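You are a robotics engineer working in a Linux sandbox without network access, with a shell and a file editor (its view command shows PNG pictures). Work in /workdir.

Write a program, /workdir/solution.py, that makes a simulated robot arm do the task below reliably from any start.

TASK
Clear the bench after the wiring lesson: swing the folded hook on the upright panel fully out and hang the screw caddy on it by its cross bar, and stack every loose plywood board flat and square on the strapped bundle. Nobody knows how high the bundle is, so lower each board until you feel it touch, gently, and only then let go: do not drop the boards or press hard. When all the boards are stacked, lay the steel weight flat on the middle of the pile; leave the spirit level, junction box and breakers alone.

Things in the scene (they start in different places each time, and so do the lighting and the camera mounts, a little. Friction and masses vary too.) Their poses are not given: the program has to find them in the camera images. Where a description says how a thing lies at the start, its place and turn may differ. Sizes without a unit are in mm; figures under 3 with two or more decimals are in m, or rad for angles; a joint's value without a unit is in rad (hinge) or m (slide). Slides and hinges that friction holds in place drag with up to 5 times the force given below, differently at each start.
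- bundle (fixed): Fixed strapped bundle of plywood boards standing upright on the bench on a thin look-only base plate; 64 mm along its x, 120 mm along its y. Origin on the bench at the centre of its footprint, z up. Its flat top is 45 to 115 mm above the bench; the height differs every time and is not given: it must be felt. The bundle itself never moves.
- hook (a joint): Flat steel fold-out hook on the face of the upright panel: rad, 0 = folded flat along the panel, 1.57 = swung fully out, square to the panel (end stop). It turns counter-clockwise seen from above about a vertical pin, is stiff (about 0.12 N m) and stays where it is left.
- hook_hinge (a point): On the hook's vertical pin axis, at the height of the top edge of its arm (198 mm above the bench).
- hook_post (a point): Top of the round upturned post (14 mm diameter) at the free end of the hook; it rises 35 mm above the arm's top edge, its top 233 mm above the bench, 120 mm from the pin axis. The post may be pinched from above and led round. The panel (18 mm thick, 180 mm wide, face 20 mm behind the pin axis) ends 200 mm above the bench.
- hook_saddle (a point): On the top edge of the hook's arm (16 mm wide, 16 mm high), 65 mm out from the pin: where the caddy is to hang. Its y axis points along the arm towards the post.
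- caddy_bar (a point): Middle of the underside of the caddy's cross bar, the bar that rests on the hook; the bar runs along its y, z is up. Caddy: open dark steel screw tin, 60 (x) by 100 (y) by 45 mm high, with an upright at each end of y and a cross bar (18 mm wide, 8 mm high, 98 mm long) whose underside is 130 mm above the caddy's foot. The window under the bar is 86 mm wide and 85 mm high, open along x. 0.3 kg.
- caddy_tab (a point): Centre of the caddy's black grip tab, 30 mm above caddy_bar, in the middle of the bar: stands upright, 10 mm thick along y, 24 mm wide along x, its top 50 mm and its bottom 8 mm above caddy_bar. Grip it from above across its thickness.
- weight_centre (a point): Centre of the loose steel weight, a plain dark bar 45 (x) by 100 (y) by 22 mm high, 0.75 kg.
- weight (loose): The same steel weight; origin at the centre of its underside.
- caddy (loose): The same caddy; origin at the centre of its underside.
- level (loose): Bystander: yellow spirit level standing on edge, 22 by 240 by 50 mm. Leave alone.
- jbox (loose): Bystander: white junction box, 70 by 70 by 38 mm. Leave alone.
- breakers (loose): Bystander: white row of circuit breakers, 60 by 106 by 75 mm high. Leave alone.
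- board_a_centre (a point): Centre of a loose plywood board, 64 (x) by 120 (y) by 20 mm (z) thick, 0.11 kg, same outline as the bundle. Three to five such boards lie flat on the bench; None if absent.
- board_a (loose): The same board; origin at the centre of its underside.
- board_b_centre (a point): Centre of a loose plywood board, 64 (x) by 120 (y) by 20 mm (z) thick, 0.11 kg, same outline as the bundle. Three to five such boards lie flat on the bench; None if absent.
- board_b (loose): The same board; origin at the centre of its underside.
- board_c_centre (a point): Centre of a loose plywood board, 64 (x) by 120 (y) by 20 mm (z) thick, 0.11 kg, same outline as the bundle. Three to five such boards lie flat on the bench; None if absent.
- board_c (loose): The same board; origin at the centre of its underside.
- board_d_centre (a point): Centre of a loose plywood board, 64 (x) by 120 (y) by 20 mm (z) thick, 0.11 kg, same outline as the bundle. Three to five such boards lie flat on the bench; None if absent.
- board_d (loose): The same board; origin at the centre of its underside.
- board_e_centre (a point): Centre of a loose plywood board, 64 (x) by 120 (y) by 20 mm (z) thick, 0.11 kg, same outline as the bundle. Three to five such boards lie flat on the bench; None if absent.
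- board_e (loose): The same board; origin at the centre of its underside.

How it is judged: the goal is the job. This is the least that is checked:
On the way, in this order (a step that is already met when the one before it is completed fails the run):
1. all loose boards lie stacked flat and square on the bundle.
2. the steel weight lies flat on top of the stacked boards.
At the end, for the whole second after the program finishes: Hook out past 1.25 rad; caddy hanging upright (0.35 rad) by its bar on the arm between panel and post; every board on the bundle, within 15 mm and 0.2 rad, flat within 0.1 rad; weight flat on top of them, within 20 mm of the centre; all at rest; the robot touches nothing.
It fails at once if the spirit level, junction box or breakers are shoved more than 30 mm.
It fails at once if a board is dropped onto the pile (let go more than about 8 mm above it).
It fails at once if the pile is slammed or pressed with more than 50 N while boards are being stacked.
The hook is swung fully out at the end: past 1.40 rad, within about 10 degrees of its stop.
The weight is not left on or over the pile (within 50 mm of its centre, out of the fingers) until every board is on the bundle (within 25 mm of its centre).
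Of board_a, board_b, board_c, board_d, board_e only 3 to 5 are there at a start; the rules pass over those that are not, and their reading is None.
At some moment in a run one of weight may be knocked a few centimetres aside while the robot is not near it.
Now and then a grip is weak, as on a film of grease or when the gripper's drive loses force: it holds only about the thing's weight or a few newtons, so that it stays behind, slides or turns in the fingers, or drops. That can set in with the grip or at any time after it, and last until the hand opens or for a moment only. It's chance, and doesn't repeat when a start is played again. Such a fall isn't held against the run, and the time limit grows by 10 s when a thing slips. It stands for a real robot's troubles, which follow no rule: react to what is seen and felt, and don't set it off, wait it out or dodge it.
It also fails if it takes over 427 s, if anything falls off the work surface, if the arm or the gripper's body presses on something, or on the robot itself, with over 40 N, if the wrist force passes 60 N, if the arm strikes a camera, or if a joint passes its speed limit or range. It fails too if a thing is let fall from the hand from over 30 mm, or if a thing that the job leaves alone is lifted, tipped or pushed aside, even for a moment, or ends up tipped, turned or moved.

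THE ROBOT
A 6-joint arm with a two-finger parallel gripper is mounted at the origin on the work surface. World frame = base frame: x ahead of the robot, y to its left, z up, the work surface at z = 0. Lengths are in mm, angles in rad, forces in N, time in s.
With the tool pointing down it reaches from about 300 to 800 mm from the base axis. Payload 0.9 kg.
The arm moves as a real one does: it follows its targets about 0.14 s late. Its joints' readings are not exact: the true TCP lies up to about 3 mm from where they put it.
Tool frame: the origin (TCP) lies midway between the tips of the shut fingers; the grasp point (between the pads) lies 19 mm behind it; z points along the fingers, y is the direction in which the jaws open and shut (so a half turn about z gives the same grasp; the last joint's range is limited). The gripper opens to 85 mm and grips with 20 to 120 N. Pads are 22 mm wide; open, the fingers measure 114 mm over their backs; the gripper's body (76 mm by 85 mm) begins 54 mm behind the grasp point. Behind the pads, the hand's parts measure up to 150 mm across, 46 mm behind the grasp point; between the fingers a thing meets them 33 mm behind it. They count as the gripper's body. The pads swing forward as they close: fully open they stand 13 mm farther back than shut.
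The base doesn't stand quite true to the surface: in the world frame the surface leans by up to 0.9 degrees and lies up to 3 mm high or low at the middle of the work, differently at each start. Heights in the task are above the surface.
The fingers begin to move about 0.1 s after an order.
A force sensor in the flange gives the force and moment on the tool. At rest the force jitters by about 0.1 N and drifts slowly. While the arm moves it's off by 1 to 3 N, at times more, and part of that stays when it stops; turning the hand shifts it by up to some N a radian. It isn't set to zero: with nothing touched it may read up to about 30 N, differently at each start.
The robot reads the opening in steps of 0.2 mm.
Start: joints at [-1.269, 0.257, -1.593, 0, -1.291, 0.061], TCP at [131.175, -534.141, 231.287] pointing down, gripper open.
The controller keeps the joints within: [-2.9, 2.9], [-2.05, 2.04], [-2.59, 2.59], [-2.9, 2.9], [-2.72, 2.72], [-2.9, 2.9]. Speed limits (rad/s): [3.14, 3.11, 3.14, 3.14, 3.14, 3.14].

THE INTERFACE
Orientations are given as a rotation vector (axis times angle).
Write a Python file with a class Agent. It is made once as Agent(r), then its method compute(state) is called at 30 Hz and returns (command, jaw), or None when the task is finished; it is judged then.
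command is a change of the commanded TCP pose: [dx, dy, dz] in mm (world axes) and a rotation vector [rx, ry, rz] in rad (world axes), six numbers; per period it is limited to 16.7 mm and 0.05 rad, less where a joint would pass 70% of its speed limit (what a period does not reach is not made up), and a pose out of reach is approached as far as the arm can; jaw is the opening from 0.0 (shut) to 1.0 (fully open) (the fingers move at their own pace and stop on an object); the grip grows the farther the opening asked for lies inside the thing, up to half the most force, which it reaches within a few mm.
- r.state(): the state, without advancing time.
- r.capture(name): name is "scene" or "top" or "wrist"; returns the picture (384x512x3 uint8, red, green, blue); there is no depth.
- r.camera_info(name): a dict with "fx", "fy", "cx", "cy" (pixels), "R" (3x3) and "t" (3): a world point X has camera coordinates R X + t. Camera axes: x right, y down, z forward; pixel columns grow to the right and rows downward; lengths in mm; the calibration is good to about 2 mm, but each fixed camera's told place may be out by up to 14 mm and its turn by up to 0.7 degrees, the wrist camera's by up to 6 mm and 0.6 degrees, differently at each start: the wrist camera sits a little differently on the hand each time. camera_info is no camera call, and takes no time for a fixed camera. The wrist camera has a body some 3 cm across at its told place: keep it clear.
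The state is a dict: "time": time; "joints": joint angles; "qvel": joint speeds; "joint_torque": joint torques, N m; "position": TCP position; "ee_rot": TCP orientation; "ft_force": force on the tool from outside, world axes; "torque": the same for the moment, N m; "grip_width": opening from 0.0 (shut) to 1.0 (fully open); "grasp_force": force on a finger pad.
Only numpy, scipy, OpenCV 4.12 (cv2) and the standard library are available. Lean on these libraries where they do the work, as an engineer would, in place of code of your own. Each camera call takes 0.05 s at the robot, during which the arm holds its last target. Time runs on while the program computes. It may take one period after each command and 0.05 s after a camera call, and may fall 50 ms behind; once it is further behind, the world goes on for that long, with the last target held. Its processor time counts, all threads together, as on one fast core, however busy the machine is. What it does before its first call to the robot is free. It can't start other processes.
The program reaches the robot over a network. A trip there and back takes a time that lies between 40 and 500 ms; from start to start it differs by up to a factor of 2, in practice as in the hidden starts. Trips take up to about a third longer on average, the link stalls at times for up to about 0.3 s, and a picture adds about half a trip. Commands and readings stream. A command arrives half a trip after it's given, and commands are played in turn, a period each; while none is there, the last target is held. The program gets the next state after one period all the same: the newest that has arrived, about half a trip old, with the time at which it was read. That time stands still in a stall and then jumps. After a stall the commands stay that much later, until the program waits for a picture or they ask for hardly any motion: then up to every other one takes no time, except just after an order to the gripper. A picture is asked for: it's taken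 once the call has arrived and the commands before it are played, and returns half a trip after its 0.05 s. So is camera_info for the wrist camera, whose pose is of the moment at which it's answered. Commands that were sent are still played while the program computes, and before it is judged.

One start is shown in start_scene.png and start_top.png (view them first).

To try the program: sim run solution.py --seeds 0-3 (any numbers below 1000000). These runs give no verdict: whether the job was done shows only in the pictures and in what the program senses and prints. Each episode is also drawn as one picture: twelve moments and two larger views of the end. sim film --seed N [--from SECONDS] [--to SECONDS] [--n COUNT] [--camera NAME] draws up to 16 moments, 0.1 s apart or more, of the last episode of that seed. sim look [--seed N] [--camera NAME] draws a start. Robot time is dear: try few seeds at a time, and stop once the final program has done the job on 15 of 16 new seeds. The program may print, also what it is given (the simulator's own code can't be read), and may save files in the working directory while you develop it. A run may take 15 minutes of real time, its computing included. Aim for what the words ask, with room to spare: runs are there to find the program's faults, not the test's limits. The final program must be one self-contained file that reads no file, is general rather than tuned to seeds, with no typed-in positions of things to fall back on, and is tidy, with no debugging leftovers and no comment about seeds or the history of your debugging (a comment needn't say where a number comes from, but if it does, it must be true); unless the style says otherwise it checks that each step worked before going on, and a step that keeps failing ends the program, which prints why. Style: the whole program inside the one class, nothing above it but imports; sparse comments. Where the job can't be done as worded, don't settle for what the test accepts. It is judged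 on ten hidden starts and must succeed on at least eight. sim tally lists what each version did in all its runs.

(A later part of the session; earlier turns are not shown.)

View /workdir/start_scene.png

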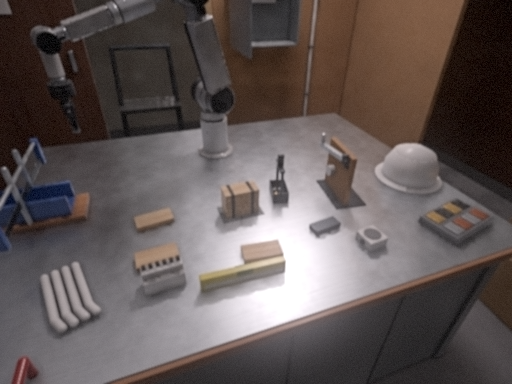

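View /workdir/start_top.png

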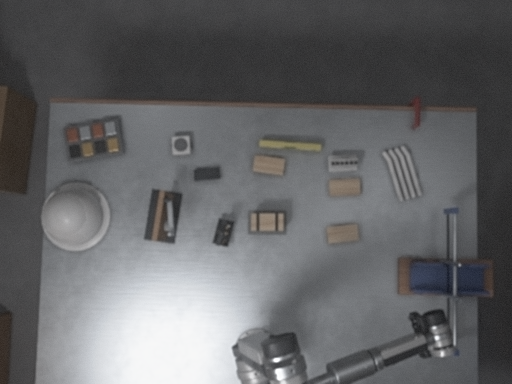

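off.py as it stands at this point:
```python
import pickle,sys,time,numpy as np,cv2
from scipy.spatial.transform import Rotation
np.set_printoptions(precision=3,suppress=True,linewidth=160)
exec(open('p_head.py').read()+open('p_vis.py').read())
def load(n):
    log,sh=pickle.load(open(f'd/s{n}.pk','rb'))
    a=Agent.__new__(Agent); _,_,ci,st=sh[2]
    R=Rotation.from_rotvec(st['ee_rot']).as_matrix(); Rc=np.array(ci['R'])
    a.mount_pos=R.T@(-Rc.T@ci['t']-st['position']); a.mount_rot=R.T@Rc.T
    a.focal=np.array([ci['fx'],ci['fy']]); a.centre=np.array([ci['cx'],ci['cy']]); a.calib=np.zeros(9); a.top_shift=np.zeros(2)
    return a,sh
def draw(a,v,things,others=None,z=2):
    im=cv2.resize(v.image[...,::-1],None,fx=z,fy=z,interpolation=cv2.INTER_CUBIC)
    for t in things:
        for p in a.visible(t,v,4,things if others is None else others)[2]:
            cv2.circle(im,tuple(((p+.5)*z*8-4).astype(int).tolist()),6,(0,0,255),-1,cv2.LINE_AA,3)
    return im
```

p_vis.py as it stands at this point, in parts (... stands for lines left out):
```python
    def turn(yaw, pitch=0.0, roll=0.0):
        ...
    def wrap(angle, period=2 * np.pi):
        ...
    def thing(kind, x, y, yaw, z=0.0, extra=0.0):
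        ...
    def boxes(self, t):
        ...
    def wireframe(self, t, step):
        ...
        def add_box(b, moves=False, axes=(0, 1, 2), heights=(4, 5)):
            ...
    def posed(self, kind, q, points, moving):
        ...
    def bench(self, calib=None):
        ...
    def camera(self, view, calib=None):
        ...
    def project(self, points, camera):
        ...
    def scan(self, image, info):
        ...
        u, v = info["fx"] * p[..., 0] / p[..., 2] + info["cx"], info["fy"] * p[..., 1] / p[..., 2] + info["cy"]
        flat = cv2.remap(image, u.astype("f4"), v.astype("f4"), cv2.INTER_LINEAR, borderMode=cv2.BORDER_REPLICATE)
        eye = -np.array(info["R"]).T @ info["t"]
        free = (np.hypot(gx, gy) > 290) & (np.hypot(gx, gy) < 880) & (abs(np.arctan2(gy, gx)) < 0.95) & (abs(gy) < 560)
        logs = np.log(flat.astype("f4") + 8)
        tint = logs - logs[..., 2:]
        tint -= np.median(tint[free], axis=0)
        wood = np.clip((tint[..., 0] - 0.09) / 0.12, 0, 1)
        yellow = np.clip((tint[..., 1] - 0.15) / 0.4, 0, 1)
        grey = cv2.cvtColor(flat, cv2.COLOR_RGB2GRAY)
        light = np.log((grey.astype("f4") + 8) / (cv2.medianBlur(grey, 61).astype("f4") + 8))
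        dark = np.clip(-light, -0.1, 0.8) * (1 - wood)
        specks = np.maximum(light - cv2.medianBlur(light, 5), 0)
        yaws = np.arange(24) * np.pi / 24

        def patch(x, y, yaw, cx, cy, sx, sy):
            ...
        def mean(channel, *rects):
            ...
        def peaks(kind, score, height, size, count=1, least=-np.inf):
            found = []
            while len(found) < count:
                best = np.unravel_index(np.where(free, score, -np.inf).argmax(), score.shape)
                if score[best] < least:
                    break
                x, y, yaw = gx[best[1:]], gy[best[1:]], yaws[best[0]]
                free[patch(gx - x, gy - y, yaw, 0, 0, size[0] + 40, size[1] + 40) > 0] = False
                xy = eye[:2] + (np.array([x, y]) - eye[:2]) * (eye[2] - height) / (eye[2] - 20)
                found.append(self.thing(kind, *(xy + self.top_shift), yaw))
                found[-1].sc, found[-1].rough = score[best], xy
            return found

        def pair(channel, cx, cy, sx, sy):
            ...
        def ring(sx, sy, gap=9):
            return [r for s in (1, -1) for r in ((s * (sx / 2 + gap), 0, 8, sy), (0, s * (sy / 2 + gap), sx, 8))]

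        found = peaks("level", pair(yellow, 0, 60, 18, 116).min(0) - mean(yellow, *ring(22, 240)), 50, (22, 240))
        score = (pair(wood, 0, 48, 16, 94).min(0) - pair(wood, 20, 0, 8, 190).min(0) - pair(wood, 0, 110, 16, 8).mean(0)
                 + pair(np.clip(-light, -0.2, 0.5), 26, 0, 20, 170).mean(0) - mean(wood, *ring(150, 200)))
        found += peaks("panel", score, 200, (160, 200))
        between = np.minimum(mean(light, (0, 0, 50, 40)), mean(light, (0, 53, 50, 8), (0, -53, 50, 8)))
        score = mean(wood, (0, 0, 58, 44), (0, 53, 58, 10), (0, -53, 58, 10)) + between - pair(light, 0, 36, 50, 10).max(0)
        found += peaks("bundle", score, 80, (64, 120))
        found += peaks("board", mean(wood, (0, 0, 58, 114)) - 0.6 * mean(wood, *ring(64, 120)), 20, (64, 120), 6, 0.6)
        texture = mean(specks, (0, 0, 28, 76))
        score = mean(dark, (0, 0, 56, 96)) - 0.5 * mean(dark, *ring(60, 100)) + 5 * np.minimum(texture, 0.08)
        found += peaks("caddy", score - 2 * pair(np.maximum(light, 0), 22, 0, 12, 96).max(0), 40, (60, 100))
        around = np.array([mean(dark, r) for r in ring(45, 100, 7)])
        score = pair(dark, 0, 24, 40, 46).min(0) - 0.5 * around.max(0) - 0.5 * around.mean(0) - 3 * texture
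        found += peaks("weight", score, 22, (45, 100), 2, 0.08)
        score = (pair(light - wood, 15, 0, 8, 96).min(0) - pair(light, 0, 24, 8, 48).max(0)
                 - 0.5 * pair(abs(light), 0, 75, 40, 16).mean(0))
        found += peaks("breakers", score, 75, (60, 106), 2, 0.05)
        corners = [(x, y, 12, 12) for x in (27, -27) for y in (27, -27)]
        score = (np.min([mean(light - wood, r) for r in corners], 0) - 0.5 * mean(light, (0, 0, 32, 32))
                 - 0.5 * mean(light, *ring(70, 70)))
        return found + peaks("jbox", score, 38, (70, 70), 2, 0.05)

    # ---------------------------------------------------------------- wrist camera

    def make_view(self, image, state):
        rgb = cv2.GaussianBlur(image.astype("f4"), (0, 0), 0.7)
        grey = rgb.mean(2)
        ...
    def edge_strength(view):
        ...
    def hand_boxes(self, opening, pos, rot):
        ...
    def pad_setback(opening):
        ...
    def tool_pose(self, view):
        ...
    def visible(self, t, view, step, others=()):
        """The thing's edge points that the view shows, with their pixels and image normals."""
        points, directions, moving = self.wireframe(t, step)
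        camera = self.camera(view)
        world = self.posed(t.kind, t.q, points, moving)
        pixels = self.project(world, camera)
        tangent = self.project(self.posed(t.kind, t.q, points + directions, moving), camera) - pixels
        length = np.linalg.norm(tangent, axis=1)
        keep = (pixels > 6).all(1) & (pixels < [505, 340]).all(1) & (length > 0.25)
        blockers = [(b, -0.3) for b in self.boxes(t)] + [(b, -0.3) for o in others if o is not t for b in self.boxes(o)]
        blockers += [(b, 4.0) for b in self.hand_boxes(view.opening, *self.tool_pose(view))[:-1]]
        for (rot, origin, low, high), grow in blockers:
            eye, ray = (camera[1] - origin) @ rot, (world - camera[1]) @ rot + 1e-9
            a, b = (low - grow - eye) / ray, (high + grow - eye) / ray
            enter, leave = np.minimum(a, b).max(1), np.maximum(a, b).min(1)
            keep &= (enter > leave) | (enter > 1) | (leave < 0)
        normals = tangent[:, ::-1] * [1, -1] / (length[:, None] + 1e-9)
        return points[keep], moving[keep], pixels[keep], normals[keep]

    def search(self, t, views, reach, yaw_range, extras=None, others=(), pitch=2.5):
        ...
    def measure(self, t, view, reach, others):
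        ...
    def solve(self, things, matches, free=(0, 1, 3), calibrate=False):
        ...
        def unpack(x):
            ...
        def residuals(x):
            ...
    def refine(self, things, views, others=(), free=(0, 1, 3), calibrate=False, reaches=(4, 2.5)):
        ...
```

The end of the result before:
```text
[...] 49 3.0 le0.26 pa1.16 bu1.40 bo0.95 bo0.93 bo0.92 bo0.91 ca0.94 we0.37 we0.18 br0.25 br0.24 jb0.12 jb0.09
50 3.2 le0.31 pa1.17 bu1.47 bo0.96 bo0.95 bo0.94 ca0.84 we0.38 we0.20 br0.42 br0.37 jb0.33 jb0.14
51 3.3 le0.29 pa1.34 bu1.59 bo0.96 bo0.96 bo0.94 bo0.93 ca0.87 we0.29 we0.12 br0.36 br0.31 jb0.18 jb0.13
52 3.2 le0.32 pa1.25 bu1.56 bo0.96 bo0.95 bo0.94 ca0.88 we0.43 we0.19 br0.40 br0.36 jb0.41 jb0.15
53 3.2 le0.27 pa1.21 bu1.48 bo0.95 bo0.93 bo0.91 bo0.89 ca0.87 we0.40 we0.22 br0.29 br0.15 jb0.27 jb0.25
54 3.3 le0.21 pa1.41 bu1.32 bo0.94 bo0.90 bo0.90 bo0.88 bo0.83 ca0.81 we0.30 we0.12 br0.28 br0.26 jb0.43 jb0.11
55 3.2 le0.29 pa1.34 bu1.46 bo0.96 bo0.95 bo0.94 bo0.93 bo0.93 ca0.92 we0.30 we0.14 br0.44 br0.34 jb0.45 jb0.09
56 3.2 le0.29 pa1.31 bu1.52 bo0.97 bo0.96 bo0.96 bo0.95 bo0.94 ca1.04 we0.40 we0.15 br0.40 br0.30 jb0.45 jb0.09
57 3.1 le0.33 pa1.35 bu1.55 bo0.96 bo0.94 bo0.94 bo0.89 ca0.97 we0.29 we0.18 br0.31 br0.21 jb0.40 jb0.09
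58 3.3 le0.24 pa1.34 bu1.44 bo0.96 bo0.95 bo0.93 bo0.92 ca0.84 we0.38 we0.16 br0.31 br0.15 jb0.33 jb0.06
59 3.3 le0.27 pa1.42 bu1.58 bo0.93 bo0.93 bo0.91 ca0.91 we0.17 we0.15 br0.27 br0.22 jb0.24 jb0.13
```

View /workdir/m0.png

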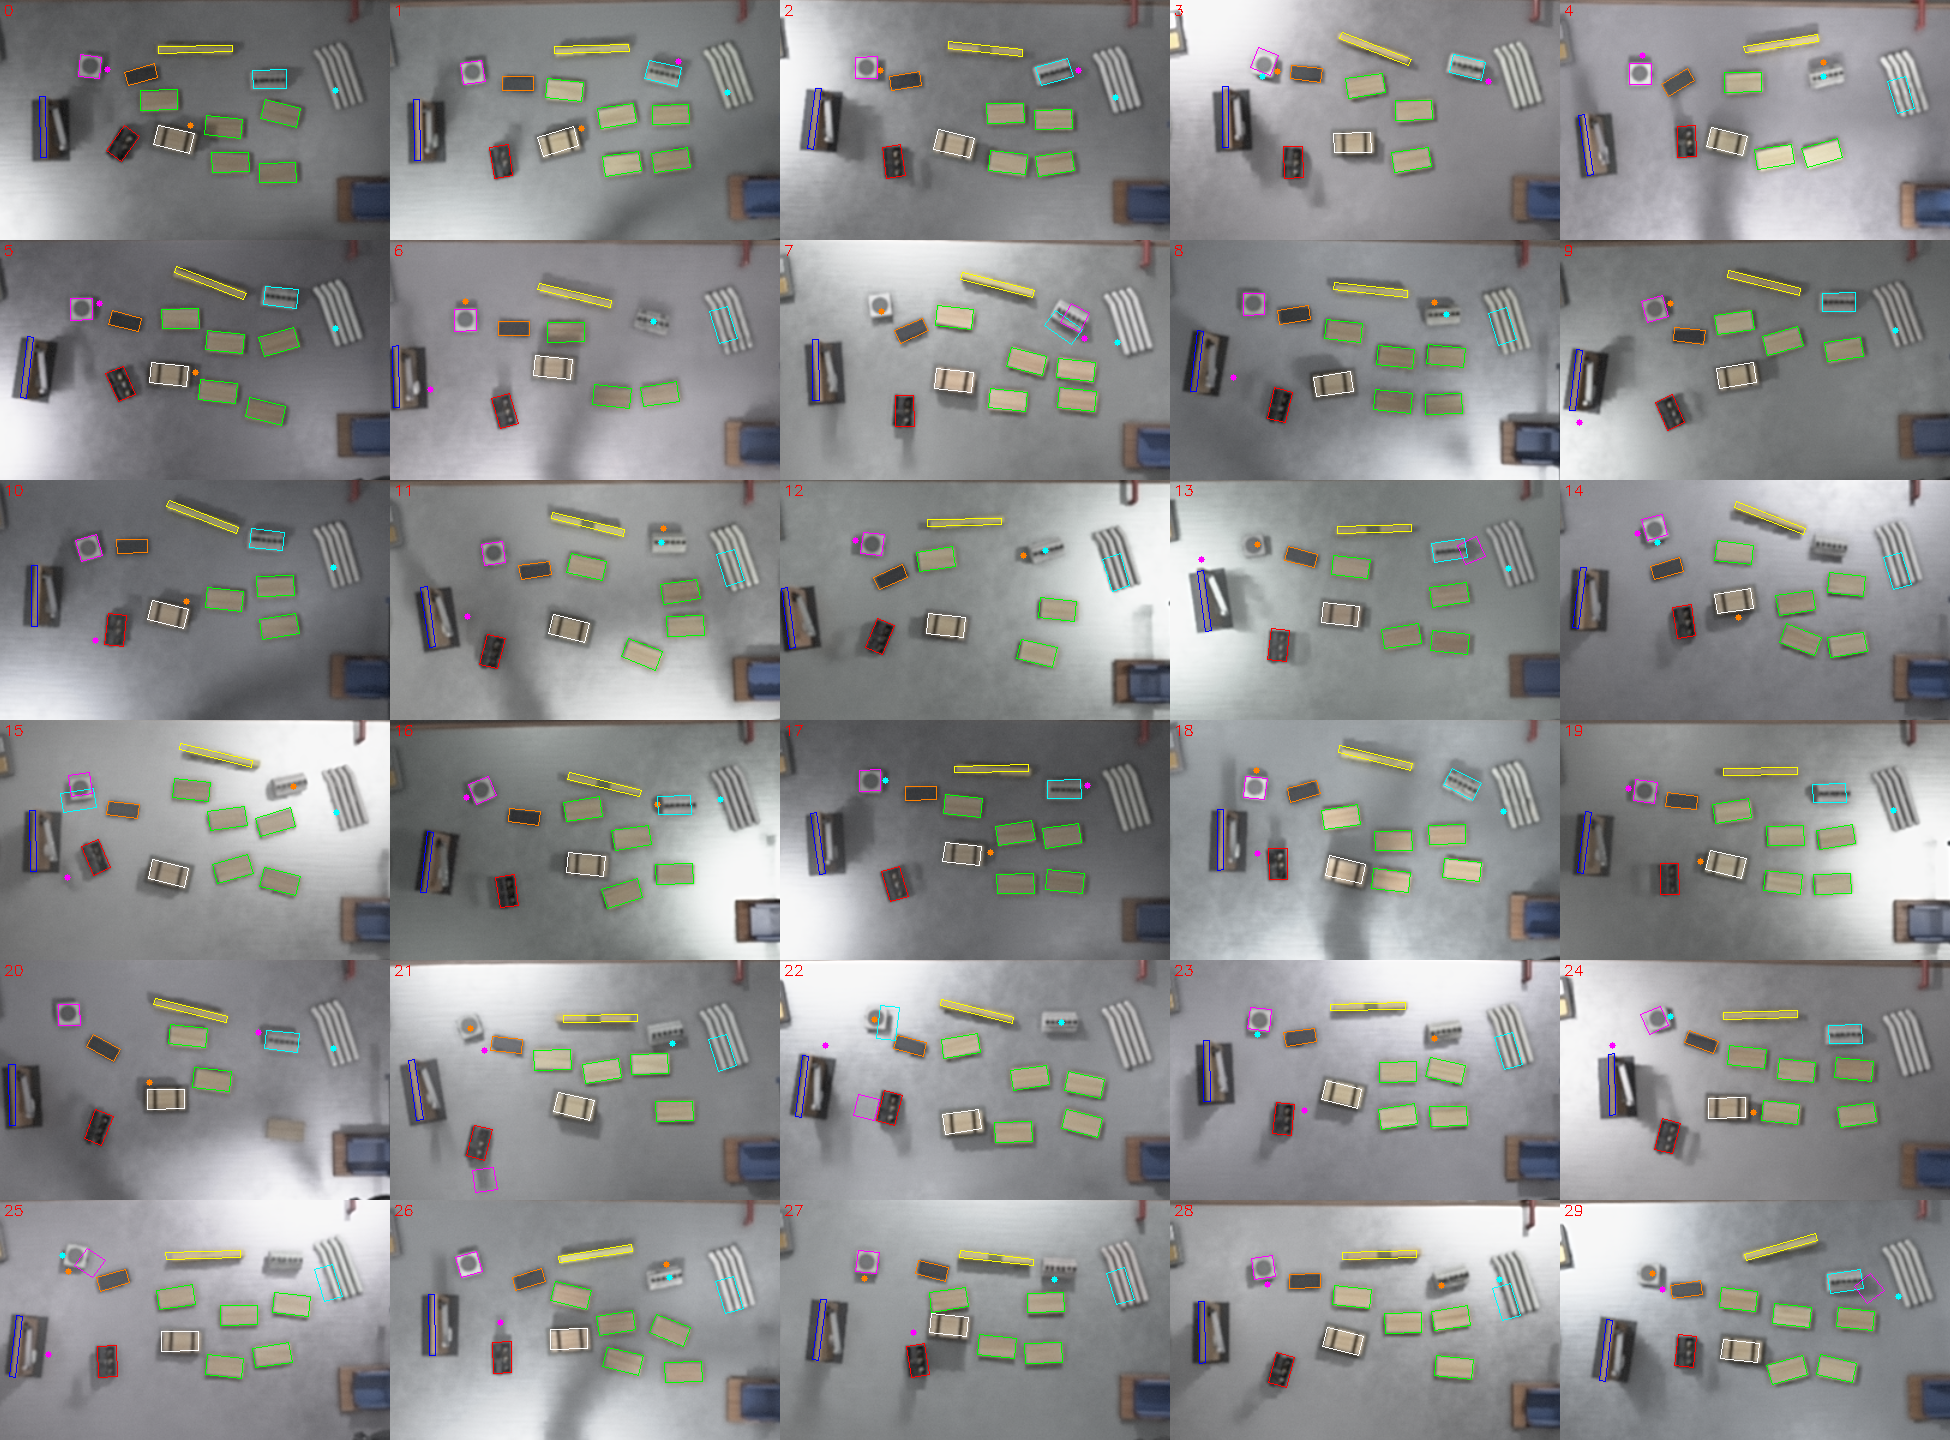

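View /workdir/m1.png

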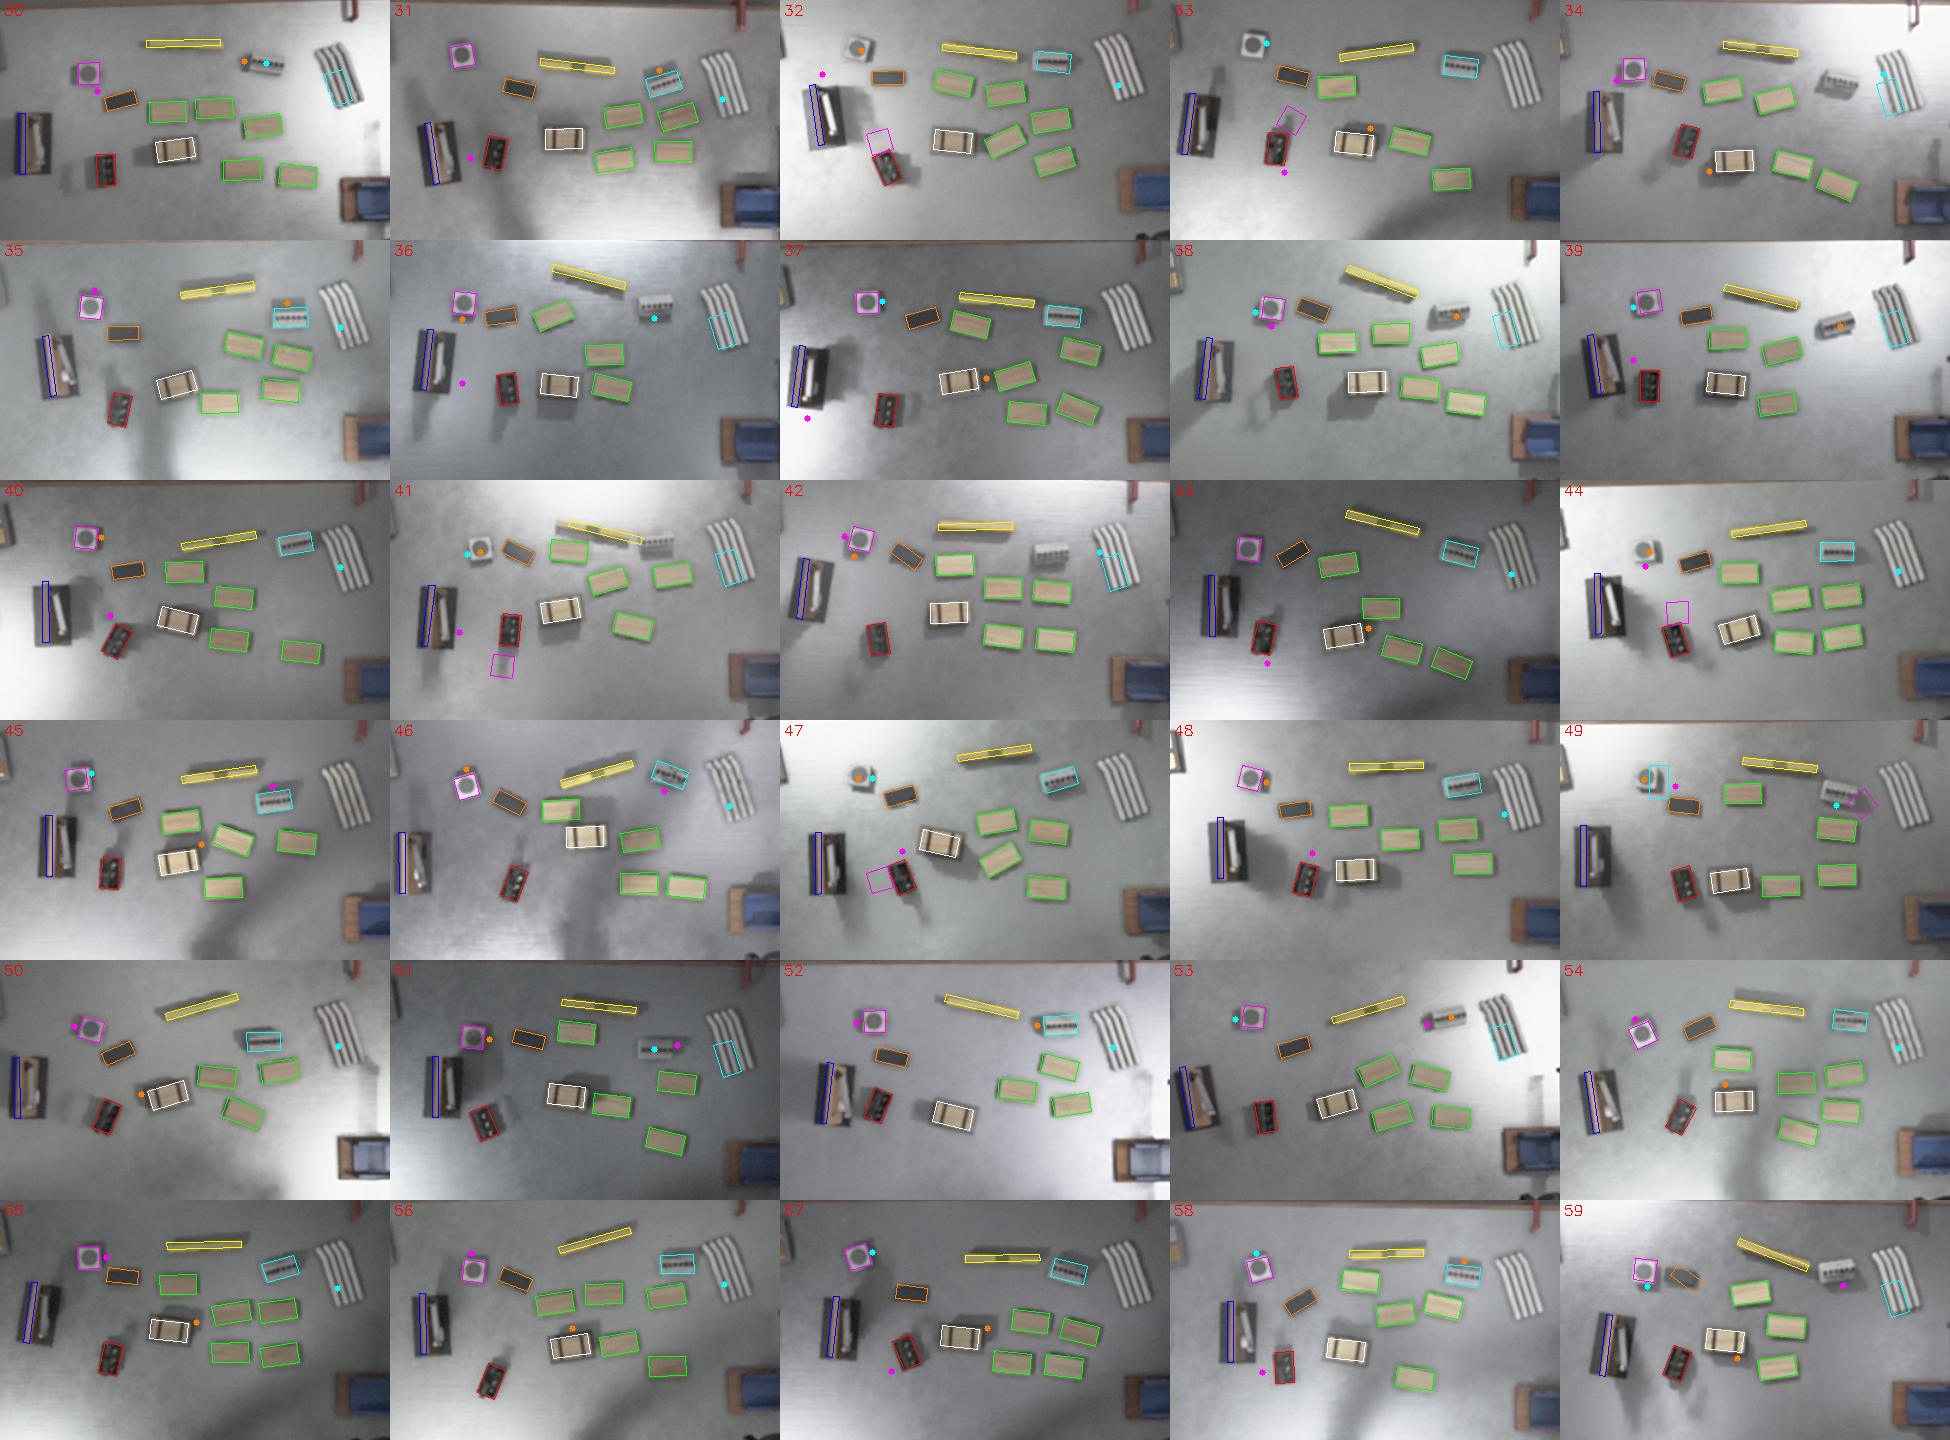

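```bash
cd /workdir; python3 - <<'E'
s=open('p_vis.py').read()
s=s.replace("wood = np.clip((tint[..., 0] - 0.09) / 0.12, 0, 1)","wood = np.clip((tint[..., 0] - 0.06) / 0.12, 0, 1)").replace("(64, 120), 6, 0.6)","(64, 120), 7, 0.45)")
s=s.replace("yellow = np.clip((tint[..., 1] - 0.15) / 0.4, 0, 1)","yellow = np.clip(tint[..., 1], 0, 0.5)")
s=s.replace("""            found = []
            while len(found) < count:
                best = np.unravel_index(np.where(free, score""","""            found, open_cells = [], free.copy()
            while len(found) < count:
                best = np.unravel_index(np.where(open_cells, score""")
s=s.replace("                free[patch(gx - x, gy - y, yaw, 0, 0, size[0] + 40, size[1] + 40) > 0] = False\n","""                open_cells[patch(gx - x, gy - y, yaw, 0, 0, size[0] + 40, size[1] + 40) > 0] = False
                if kind not in ("weight", "breakers", "jbox"):
                    free[:] = open_cells
""")
s=s.replace("(45, 100), 2, 0.08","(45, 100), 3, 0.08").replace("(60, 106), 2, 0.05","(60, 106), 5, 0.05").replace("(70, 70), 2, 0.05","(70, 70), 4, 0.05")
open('p_vis.py','w').write(s)
E
cat > t_fit.py <<'E'
from off import *
touch={27:.39+.2,21:6.76+.2,13:3.8+.2,41:2.06+.15}
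for n in map(int,sys.argv[1:]):
    a,sh=load(n); f=a.scan(sh[0][1],sh[0][2]); V=[a.make_view(s[1],s[3]) for s in sh[3:]]
    T=lambda:round(time.process_time(),1)
    print(n,T())
    wood=[t for t in f if t.kind in('board','bundle')]
    for t in wood:
        if t.kind=='bundle': t.q[6]=80
    for t in wood:
        vs=sorted(V[:6],key=lambda v:-len(a.visible(t,v,10,wood)[0]))[:2]
        q=t.q.copy(); sc=a.search(t,vs,35,.11,np.arange(45,116,10) if t.kind=='bundle' else None,wood); print(t.kind,round(sc,2),t.q,t.q[:2]-q[:2],T())
    M=[]
    for t in wood:
        q=t.q.copy()
        for v in V:
            if len(a.visible(t,v,10,wood)[0])>20:
                a.search(t,[v],18,0,None,wood,2.0); M.append(a.measure(t,v,3,wood)); t.q=q.copy()
    print(T()); a.solve(wood,M,calibrate=True); print(a.calib,T())
    a.refine(wood,V,wood,calibrate=True); print(a.calib*[1,1,1,57,57,57,1,57,57],T())
    R,o=a.bench(); print('bench z at touch',(R@[300,0,0]+o)[2],touch[n])
    for t in wood: print(t.kind,t.q,round(t.support,2))
    sh_=np.mean([t.q[:2]-t.rough for t in wood],0); al=list(wood)
    for t in f:
        if any(t is w for w in wood): continue
        t.q[:2]+=sh_
        if t.kind=='panel':
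            c=t.q.copy(); res=[]
            for k in (1,-1):
                t.q=c.copy(); t.q[3]+=k*np.pi/2; t.q[:3]-=a.turn(t.q[3])@[60,-29,0]; t.q[6]=.2
                vs=[V[i] for i in (4,5,6,13)]
                a.search(t,vs,15,.11); sc=a.search(t,vs,0,0,np.arange(0,1.6,.015)); res.append((sc,t.q.copy())); print(sc,t.q)
            t.q=max(res,key=lambda r:r[0])[1]
        else:
            vs=sorted(V,key=lambda v:-len(a.visible(t,v,10,wood)[0]))[:2]
            sc=a.search(t,vs,40 if t.kind in('jbox','breakers') else 20,.26,None,wood)
        a.refine([t],V,wood); print(t.kind,round(sc,2),t.q,round(t.support,2),T())
        if t.support>.45: al.append(t)
    ims=[draw(a,V[i],al) for i in (1,4,5,6,8,10)]
    cv2.imwrite(f'f{n}.png',np.vstack([np.hstack(ims[i:i+2]) for i in (0,2,4)]))
    pickle.dump((a.calib,al),open(f'd/fit{n}.pk','wb'))
E
export OMP_NUM_THREADS=1 OPENBLAS_NUM_THREADS=1; for n in 27 21 13 41; do python3 t_fit.py $n > o$n.txt 2>&1 & done; wait; cat o27.txt o21.txt o13.txt o41.txt
```

```text
27 3.8
bundle 0.52 [515.009  16.354   0.      3.061   0.      0.    105.   ] [-12.5  12.5] 3.9
board 0.81 [ 454.5  -142.      0.     -0.05    0.      0.      0.  ] [-7.5 10. ] 3.9
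board 0.76 [ 438.5   -294.       0.       0.081    0.       0.       0.   ] [-7.5 10. ] 3.9
board 0.75 [ 603.5   -300.5      0.       0.031    0.       0.       0.   ] [-2.5  7.5] 3.9
board 0.72 [606.5    15.5     0.      0.181   0.      0.      0.   ] [-7.5  7.5] 4.0
4.2
[ 0.579 -4.562  2.376 -0.001 -0.003 -0.    -0.431  0.008 -0.008] 4.5
[ 0.373 -4.673  1.46   0.007 -0.18  -0.015  0.297  0.367 -0.513] 5.4
bench z at touch -1.951240571586049 0.5900000000000001
bundle [516.725  20.529   0.      3.06    0.      0.    109.653] 0.78
board [ 455.109 -135.931    0.      -0.055    0.       0.       0.   ] 0.92
board [ 438.507 -288.385    0.       0.069    0.       0.       0.   ] 0.79
board [ 602.265 -293.066    0.       0.052    0.       0.       0.   ] 0.75
board [607.669  22.969   0.      0.18    0.      0.      0.   ] 0.77
level 0.82 [ 745.062 -122.401    0.       3.076    0.       0.       0.   ] 0.59 5.5
0.4847831014129851 [551.281 370.735   0.      3.092   0.      0.      0.21 ]
0.5452790475969937 [436.281 436.235   0.     -0.05    0.      0.      0.015]
panel 0.55 [434.82  437.413   0.     -0.07    0.      0.      0.021] 0.79 6.6
caddy 0.52 [405.265 125.497   0.      1.695   0.      0.      0.   ] 0.57 6.8
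weight 0.68 [707.17   78.426   0.      2.946   0.      0.      0.   ] 0.63 6.9
weight 0.19 [663.753 316.733   0.     -0.006   0.      0.      0.   ] 0.16 7.0
weight 0.29 [716.881 -56.012   0.      2.982   0.      0.      0.   ] 0.2 7.1
breakers 0.0 [ 620.816 -565.497    0.       1.583    0.       0.       0.   ] 0.0 7.2
breakers 0.18 [689.059 292.213   0.     -0.035   0.      0.      0.   ] 0.16 7.3
breakers 0.3 [ 701.33  -332.811    0.      -0.033    0.       0.       0.   ] 0.5 7.4
breakers 0.22 [685.373  90.118   0.      2.724   0.      0.      0.   ] 0.17 7.6
breakers 0.02 [ 547.957 -540.497    0.       2.344    0.       0.       0.   ] 0.0 7.7
jbox 0.42 [723.38  296.065   0.     -0.029   0.      0.      0.   ] 0.56 7.8
jbox 0.23 [696.582 296.091   0.     -0.037   0.      0.      0.   ] 0.36 7.9
jbox 0.2 [452.948 106.909   0.      0.36    0.      0.      0.   ] 0.25 8.0
jbox 0.19 [ 692.152 -449.674    0.       0.333    0.       0.       0.   ] 0.18 8.0
21 3.8
bundle 0.6 [485.573 -56.588   0.      2.98    0.      0.     95.   ] [ -5.  -22.5] 3.9
board 0.75 [637.5    8.     0.    -0.05   0.     0.     0.  ] [-12.5 -20. ] 3.9
board 0.7 [ 595.    -152.       0.       0.081    0.       0.       0.   ] [-15. -20.] 3.9
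board 0.68 [ 615. -313.    0.    0.    0.    0.    0.] [-15. -25.] 3.9
board 0.67 [ 464.  -391.5    0.     0.     0.     0.     0. ] [-10.  -27.5] 4.0
4.2
[-1.606  0.141  4.111  0.003 -0.006 -0.001  0.816 -0.008  0.002] 4.4
[-1.288 -0.004  3.405  0.139 -0.305 -0.089  1.826 -0.48   0.568] 5.2
bench z at touch 4.319331241308719 6.96
bundle [483.121 -54.154   0.      2.937   0.      0.     88.925] 0.83
board [638.015  11.407   0.     -0.043   0.      0.      0.   ] 0.79
board [ 596.641 -148.222    0.       0.114    0.       0.       0.   ] 0.78
board [ 617.63  -307.349    0.       0.015    0.       0.       0.   ] 0.66
board [ 464.563 -384.053    0.      -0.013    0.       0.       0.   ] 0.92
level 0.74 [ 765.815 -121.847    0.      -0.034    0.       0.       0.   ] 0.6 5.3
0.567415884124363 [604.739 392.336   0.      3.272   0.      0.      0.195]
0.6239343603996381 [475.695 431.676   0.      0.181   0.      0.      0.12 ]
panel 0.62 [477.224 432.258   0.      0.165   0.      0.      0.131] 0.68 6.3
caddy 0.54 [373.826 256.636   0.      1.323   0.      0.      0.   ] 0.67 6.5
weight 0.4 [689.839 157.614   0.      2.912   0.      0.      0.   ] 0.53 6.6
weight 0.27 [742.198 288.328   0.      1.817   0.      0.      0.   ] 0.27 6.7
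weight 0.21 [ 680.945 -383.584    0.       0.474    0.       0.       0.   ] 0.38 6.7
breakers 0.0 [ 606.983 -571.484    0.       1.583    0.       0.       0.   ] 0.0 6.8
breakers 0.24 [726.553 270.59    0.      0.314   0.      0.      0.   ] 0.17 7.0
breakers 0.43 [ 717.329 -356.118    0.       0.15     0.       0.       0.   ] 0.76 7.1
breakers 0.23 [ 695.742 -462.744    0.       2.164    0.       0.       0.   ] 0.21 7.2
breakers 0.14 [676.398 151.143   0.      2.475   0.      0.      0.   ] 0.12 7.3
jbox 0.0 [ 601.809 -597.416    0.       0.012    0.       0.       0.   ] 0.0 7.4
jbox 0.55 [749.764 279.474   0.      0.332   0.      0.      0.   ] 0.52 7.5
jbox 0.47 [747.887 279.404   0.      0.289   0.      0.      0.   ] 0.5 7.6
jbox 0.23 [302.497 262.863   0.      0.007   0.      0.      0.   ] 0.29 7.7
13 3.8
bundle 0.56 [505.32    0.235   0.      3.011   0.      0.     55.   ] [-20. -15.] 3.9
board 0.61 [ 410.    -358.5      0.       3.061    0.       0.       0.   ] [-20.  -22.5] 3.9
board 0.65 [ 564.5   -356.       0.       0.131    0.       0.       0.   ] [-17.5 -20. ] 4.0
board 0.59 [ 428.5   -197.5      0.       0.181    0.       0.       0.   ] [-17.5 -17.5] 4.0
board 0.64 [658.    -31.      0.      2.961   0.      0.      0.   ] [-20. -15.] 4.0
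4.2
[ 0.394 -2.684  4.971 -0.    -0.005 -0.004 -0.718  0.003  0.002] 4.4
[ 0.457 -2.596  4.875 -0.016 -0.294 -0.24  -0.49   0.145  0.087] 5.2
bench z at touch -0.10961253183686026 4.0
bundle [506.719   4.295   0.      3.025   0.      0.     50.927] 0.79
board [ 412.144 -350.829    0.       3.072    0.       0.       0.   ] 0.78
board [ 567.324 -350.069    0.       0.112    0.       0.       0.   ] 0.84
board [ 430.905 -190.268    0.       0.195    0.       0.       0.   ] 0.84
board [659.497 -26.796   0.      2.989   0.      0.      0.   ] 0.87
level 0.7 [ 780.644 -100.038    0.       0.057    0.       0.       0.   ] 0.63 5.3
0.5575681929892682 [625.238 396.933   0.      3.322   0.      0.      0.21 ]
0.6021423463697557 [496.194 436.274   0.      0.131   0.      0.      0.   ]
panel 0.6 [496.297 436.273   0.      0.152   0.      0.     -0.055] 0.66 6.3
caddy 0.62 [406.904 212.604   0.      1.51    0.      0.      0.   ] 0.78 6.5
weight 0.55 [698.186 139.979   0.      2.845   0.      0.      0.   ] 0.62 6.6
weight 0.25 [741.733 279.221   0.      0.108   0.      0.      0.   ] 0.21 6.7
weight 0.26 [517.914 -65.228   0.      1.547   0.      0.      0.   ] 0.17 6.8
breakers 0.38 [ 710.705 -346.505    0.       0.092    0.       0.       0.   ] 0.73 6.9
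breakers 0.0 [ 604.69  -570.242    0.       1.583    0.       0.       0.   ] 0.0 7.0
breakers 0.15 [754.886 281.893   0.      1.477   0.      0.      0.   ] 0.2 7.1
breakers 0.17 [699.149 135.232   0.     -0.099   0.      0.      0.   ] 0.17 7.3
breakers 0.22 [ 682.715 -450.975    0.       2.093    0.       0.       0.   ] 0.12 7.4
jbox 0.52 [733.545 291.22    0.      0.155   0.      0.      0.   ] 0.69 7.5
jbox 0.0 [ 595.73  -595.479    0.       0.012    0.       0.       0.   ] 0.0 7.5
jbox 0.25 [714.405 148.178   0.      1.265   0.      0.      0.   ] 0.25 7.6
jbox 0.24 [ 704.358 -329.053    0.       0.094    0.       0.       0.   ] 0.51 7.7
41 3.8
bundle 0.57 [509.876   3.567   0.      0.181   0.      0.    115.   ] [ 17.5 -12.5] 3.9
board 0.63 [ 603.5   -153.5      0.       0.262    0.       0.       0.   ] [ 17.5 -17.5] 3.9
board 0.67 [702.  -27.    0.   -0.1   0.    0.    0. ] [ 20. -15.] 3.9
board 0.51 [ 621.    -369.       0.       0.131    0.       0.       0.   ] [ 15. -25.] 3.9
board 0.63 [ 458.   -238.5     0.      2.93    0.      0.      0.  ] [ 20.  -22.5] 4.0
4.2
[-4.049 -0.62   6.578  0.012 -0.002 -0.003  0.499 -0.006 -0.007] 4.4
[-4.466 -0.242  6.163  0.719 -0.174 -0.225  1.393 -0.387 -0.245] 5.3
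bench z at touch 0.3210117752975665 2.21
bundle [510.619   1.889   0.      0.164   0.      0.    103.418] 0.82
board [ 607.684 -151.675    0.       0.29     0.       0.       0.   ] 0.8
board [703.224 -25.881   0.     -0.082   0.      0.      0.   ] 0.96
board [ 623.818 -362.851    0.       0.153    0.       0.       0.   ] 0.56
board [ 458.955 -232.814    0.       2.91     0.       0.       0.   ] 0.97
level 0.72 [ 771.573 -100.149    0.       2.96     0.       0.       0.   ] 0.56 5.4
0.6801250727489742 [544.742 352.723   0.      3.092   0.      0.      0.165]
0.6358585937000881 [427.242 415.723   0.     -0.05    0.      0.      0.72 ]
panel 0.64 [544.852 352.258   0.      3.091   0.      0.      0.156] 0.91 6.5
caddy 0.62 [446.164 166.139   0.      1.501   0.      0.      0.   ] 0.66 6.6
weight 0.68 [700.718 139.108   0.      2.712   0.      0.      0.   ] 0.7 6.7
weight 0.29 [696.356 274.754   0.      1.614   0.      0.      0.   ] 0.25 6.8
weight 0.28 [ 712.169 -304.253    0.       0.085    0.       0.       0.   ] 0.47 6.9
breakers 0.0 [ 670.969 -553.512    0.       1.583    0.       0.       0.   ] 0.0 7.0
breakers 0.0 [ 593.137 -576.862    0.       1.583    0.       0.       0.   ] 0.0 7.1
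breakers 0.22 [689.392 249.414   0.      0.206   0.      0.      0.   ] 0.17 7.2
breakers 0.17 [686.585 133.249   0.      2.341   0.      0.      0.   ] 0.15 7.4
jbox 0.48 [709.461 261.924   0.      0.119   0.      0.      0.   ] 0.52 7.5
jbox 0.0 [ 600.363 -598.858    0.       0.012    0.       0.       0.   ] 0.0 7.5
jbox 0.0 [ 663.795 -579.036    0.       0.012    0.       0.       0.   ] 0.0 7.6
jbox 0.32 [693.911 260.976   0.      0.168   0.      0.      0.   ] 0.32 7.7
```

View /workdir/f41.png

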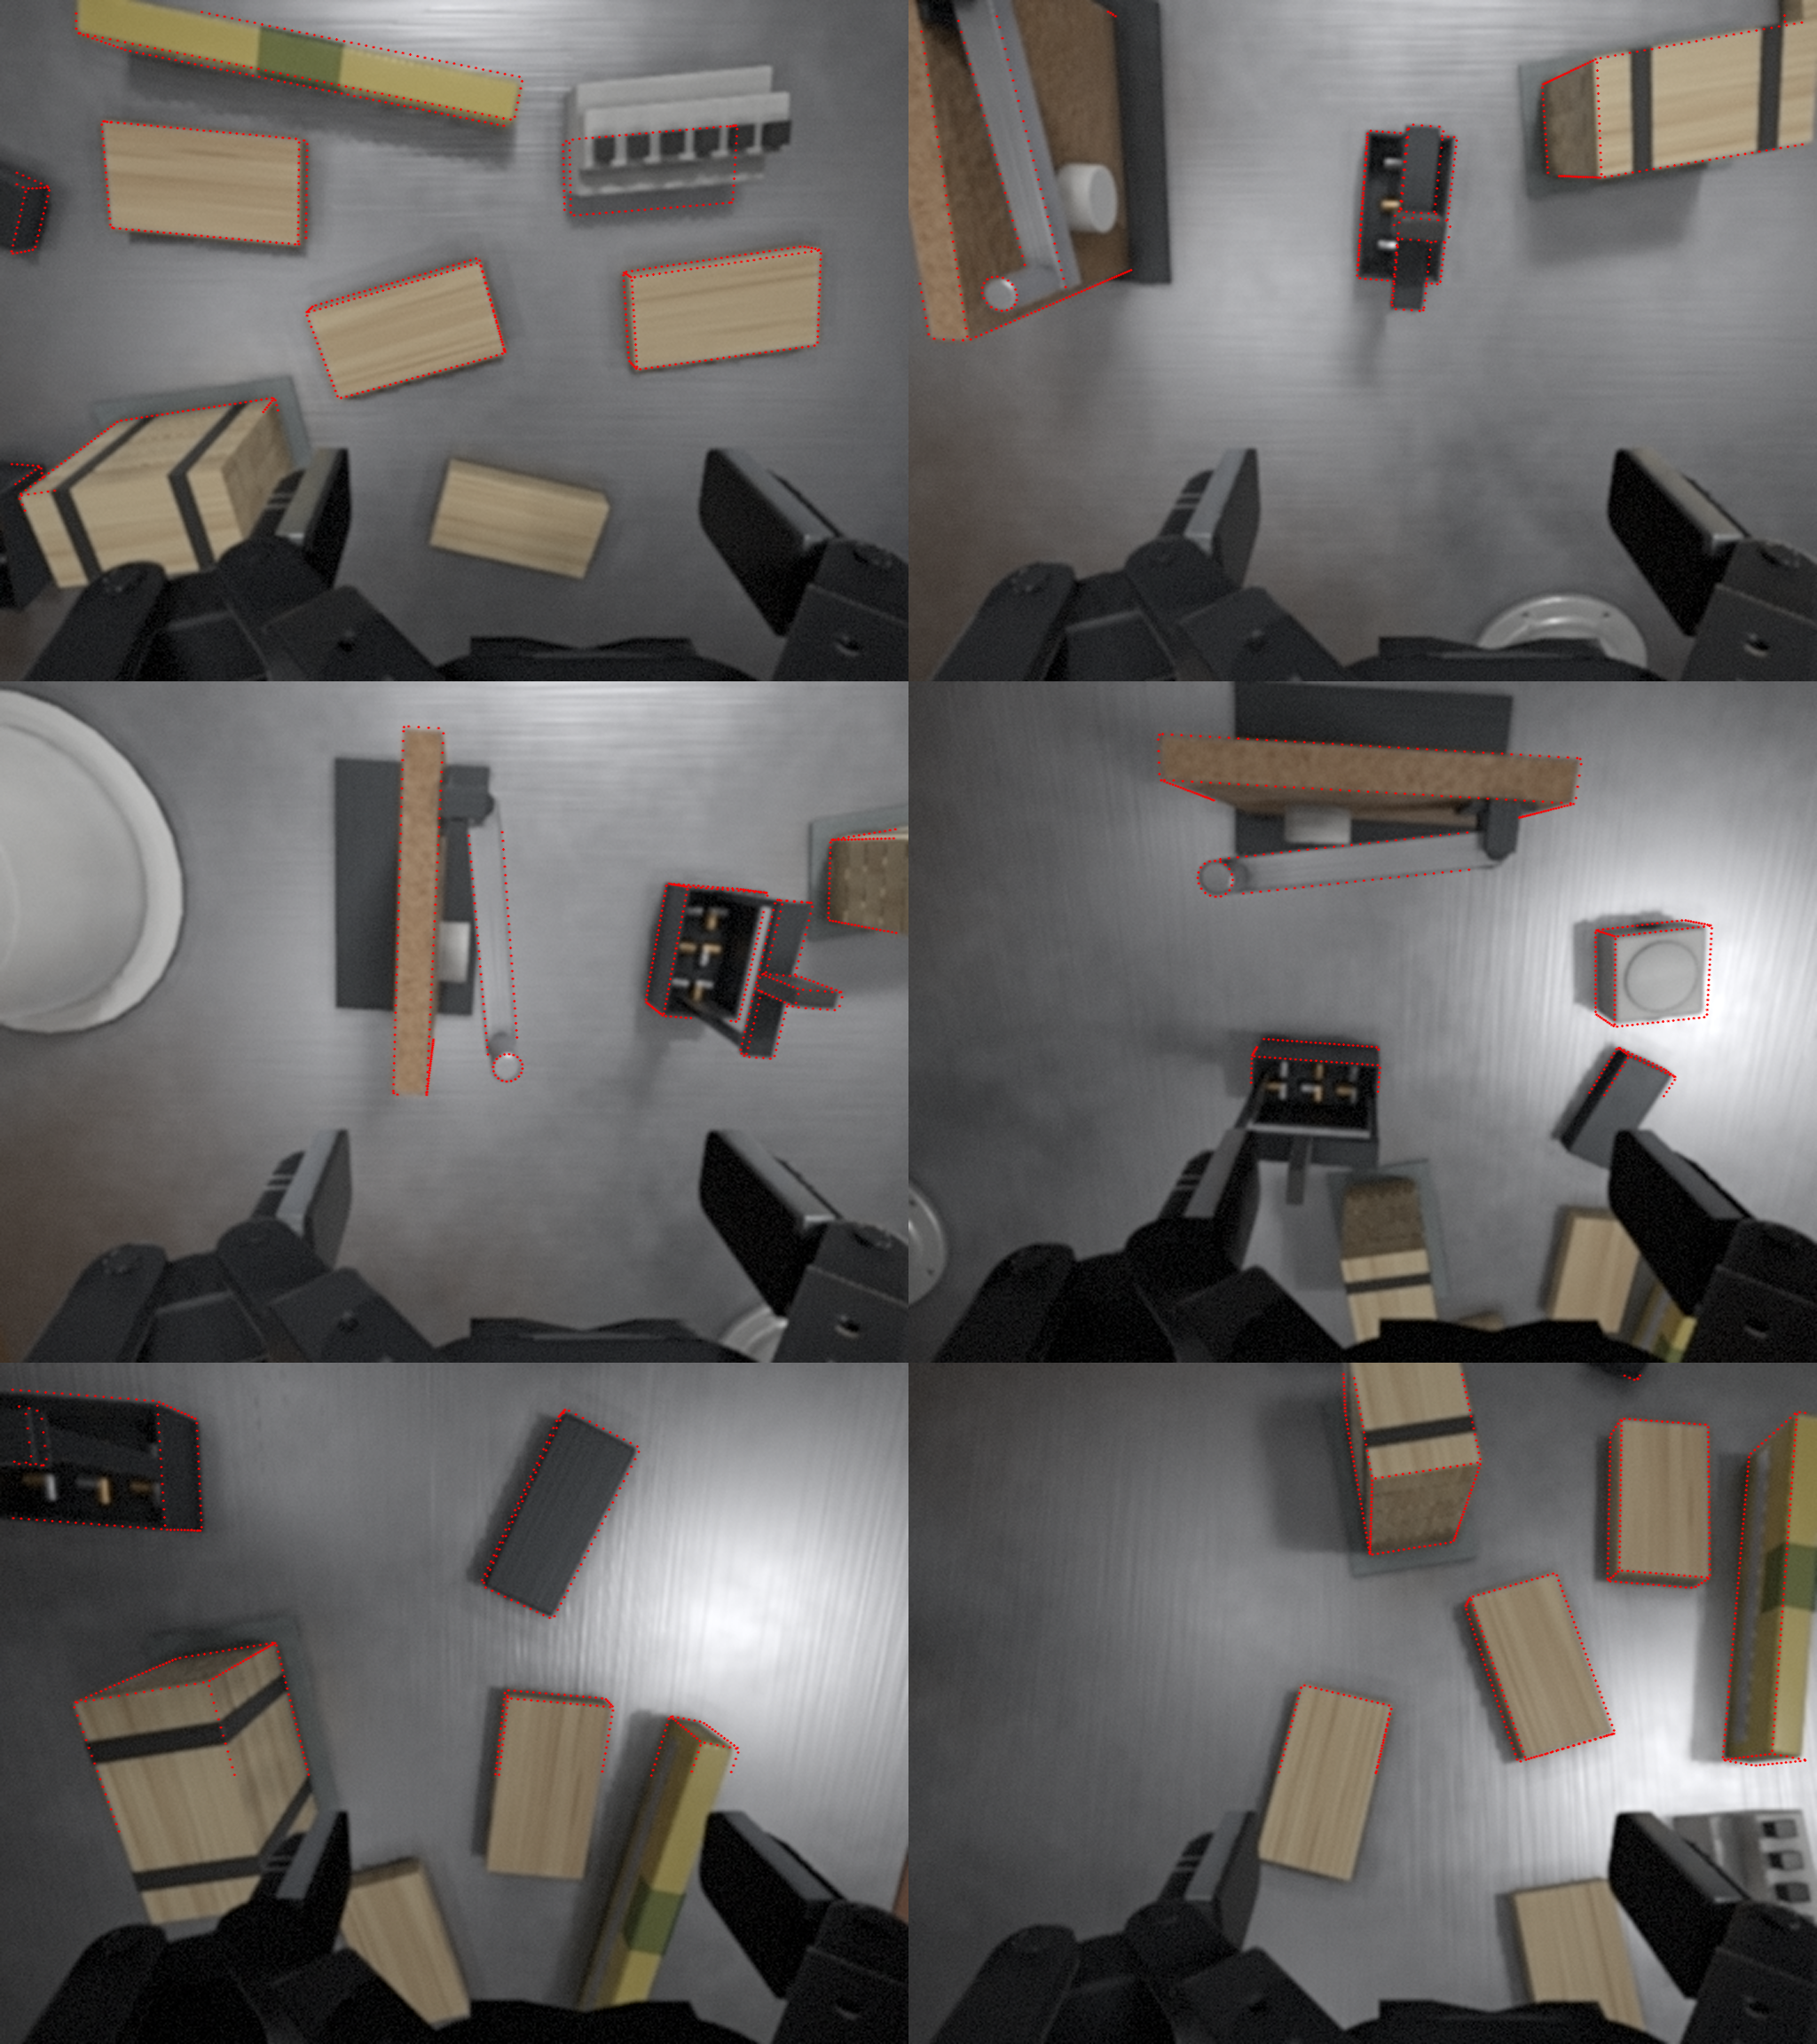

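```bash
cd /workdir; python3 - <<'E'
s=open('p_vis.py').read()
s=s.replace("*self.tool_pose(view))[:-1]]","*self.tool_pose(view))[1:-1]]")
open('p_vis.py','w').write(s)
E
cat > t_k.py <<'E'
from off import *
from scipy.optimize import least_squares
touch={27:.39+.2,21:6.76+.2,13:3.8+.2,41:2.06+.15}
n=int(sys.argv[1]); a,sh=load(n); a.calib,al=pickle.load(open(f'd/fit{n}.pk','rb')); V=[a.make_view(s[1],s[3]) for s in sh[3:]]
wood=[t for t in al if t.kind in('board','bundle')]
K=np.zeros(4)
def project(points,camera):
    p=(points-camera[1])@camera[0]; x=p[...,:2]/np.maximum(p[...,2:],1); r=np.minimum((x*x).sum(-1,keepdims=True),1.2)
    return x*(1+K[0]*r+K[1])*a.focal+a.centre+K[2:]
a.project=project
for mode in ([],[0],[0,1],[0,1,2,3]):
  for it in range(3):
    M=[a.measure(t,v,3,wood) for t in wood for v in V]; M=[m for m in M if len(m.points)]
    q0=[t.q.copy() for t in wood]; c0=a.calib.copy(); k0=K.copy()
    def res(x):
        a.calib=c0+x[:9]; K[mode]=k0[mode]+x[9:9+len(mode)]
        for i,t in enumerate(wood): t.q=q0[i].copy(); t.q[[0,1,3,6]]+=x[13+4*i:17+4*i]
        return np.concatenate([((project(a.posed(m.thing.kind,m.thing.q,m.points,m.moving),a.camera(m.view))-m.pixels)*m.normals).sum(1)*m.weight for m in M]+[x*1e-3])
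    r=least_squares(res,np.zeros(13+4*len(wood)),loss='cauchy',f_scale=.7,x_scale='jac',max_nfev=10); e=res(r.x)
  R,o=a.bench(); print(n,K,a.calib*[1,1,1,57,57,57,1,57,57],'med',np.median(abs(e)).round(3),'touch-pred',round(touch[n]-(R@[300,0,0]+o)[2],2),wood[0].q[6].round(1))
E
for n in 27 21 13 41; do python3 t_k.py $n > o$n.txt 2>&1 & done; wait; cat o27.txt o21.txt o13.txt o41.txt
```

```text
27 [0. 0. 0. 0.] [ 1.58  -4.457  1.382 -0.173 -0.21  -0.047  0.06   0.246 -0.542] med 0.408 touch-pred 2.91 110.7
27 [-0.001  0.     0.     0.   ] [ 1.588 -4.444  1.465 -0.178 -0.212 -0.047  0.066  0.245 -0.543] med 0.411 touch-pred 2.91 110.7
27 [-0.002 -0.012  0.     0.   ] [ 0.256 -4.212  5.891 -0.182 -0.249 -0.035  0.284  0.223 -0.59 ] med 0.403 touch-pred 2.89 110.2
27 [-0.002 -0.008  0.759  1.159] [ 0.464 -3.922  4.302 -0.342 -0.161 -0.026  0.13   0.178 -0.574] med 0.402 touch-pred 2.98 110.7
21 [0. 0. 0. 0.] [-0.162  0.124  3.989 -0.043 -0.312 -0.13   1.556 -0.548  0.797] med 0.438 touch-pred 1.91 88.6
21 [0.001 0.    0.    0.   ] [-0.193  0.052  3.792 -0.03  -0.302 -0.127  1.551 -0.554  0.792] med 0.436 touch-pred 1.93 88.6
21 [ 0.002 -0.002  0.     0.   ] [-0.457  0.116  4.347 -0.019 -0.312 -0.126  1.63  -0.549  0.779] med 0.433 touch-pred 1.91 88.5
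21 [ 0.001 -0.002 -0.491  0.022] [-0.481 -0.111  4.275 -0.014 -0.36  -0.125  1.614 -0.543  0.76 ] med 0.431 touch-pred 2.01 88.6
13 [0. 0. 0. 0.] [ 2.281 -3.252  5.717 -0.295 -0.193 -0.257 -0.86   0.085  0.31 ] med 0.385 touch-pred 3.5 50.5
13 [0.002 0.    0.    0.   ] [ 2.264 -3.302  5.491 -0.285 -0.186 -0.257 -0.853  0.077  0.311] med 0.385 touch-pred 3.49 50.5
13 [ 0.001 -0.002  0.     0.   ] [ 2.009 -3.229  6.042 -0.275 -0.196 -0.256 -0.804  0.078  0.309] med 0.384 touch-pred 3.45 50.5
13 [-0.001  0.    -0.97   0.724] [ 1.647 -3.701  5.216 -0.312 -0.292 -0.254 -0.813  0.1    0.294] med 0.383 touch-pred 3.52 50.7
41 [0. 0. 0. 0.] [-4.403  0.01   6.536  0.706 -0.213 -0.22   0.597 -0.743 -0.308] med 0.455 touch-pred 2.96 104.1
41 [0.005 0.    0.    0.   ] [-4.499 -0.168  5.895  0.75  -0.189 -0.215  0.554 -0.738 -0.279] med 0.451 touch-pred 2.88 104.2
41 [0.005 0.003 0.    0.   ] [-4.125 -0.272  4.78   0.743 -0.173 -0.216  0.52  -0.733 -0.28 ] med 0.458 touch-pred 2.92 104.4
41 [0.005 0.005 0.267 0.927] [-4.158 -0.205  3.911  0.629 -0.143 -0.208  0.413 -0.748 -0.294] med 0.452 touch-pred 3.09 104.7
```

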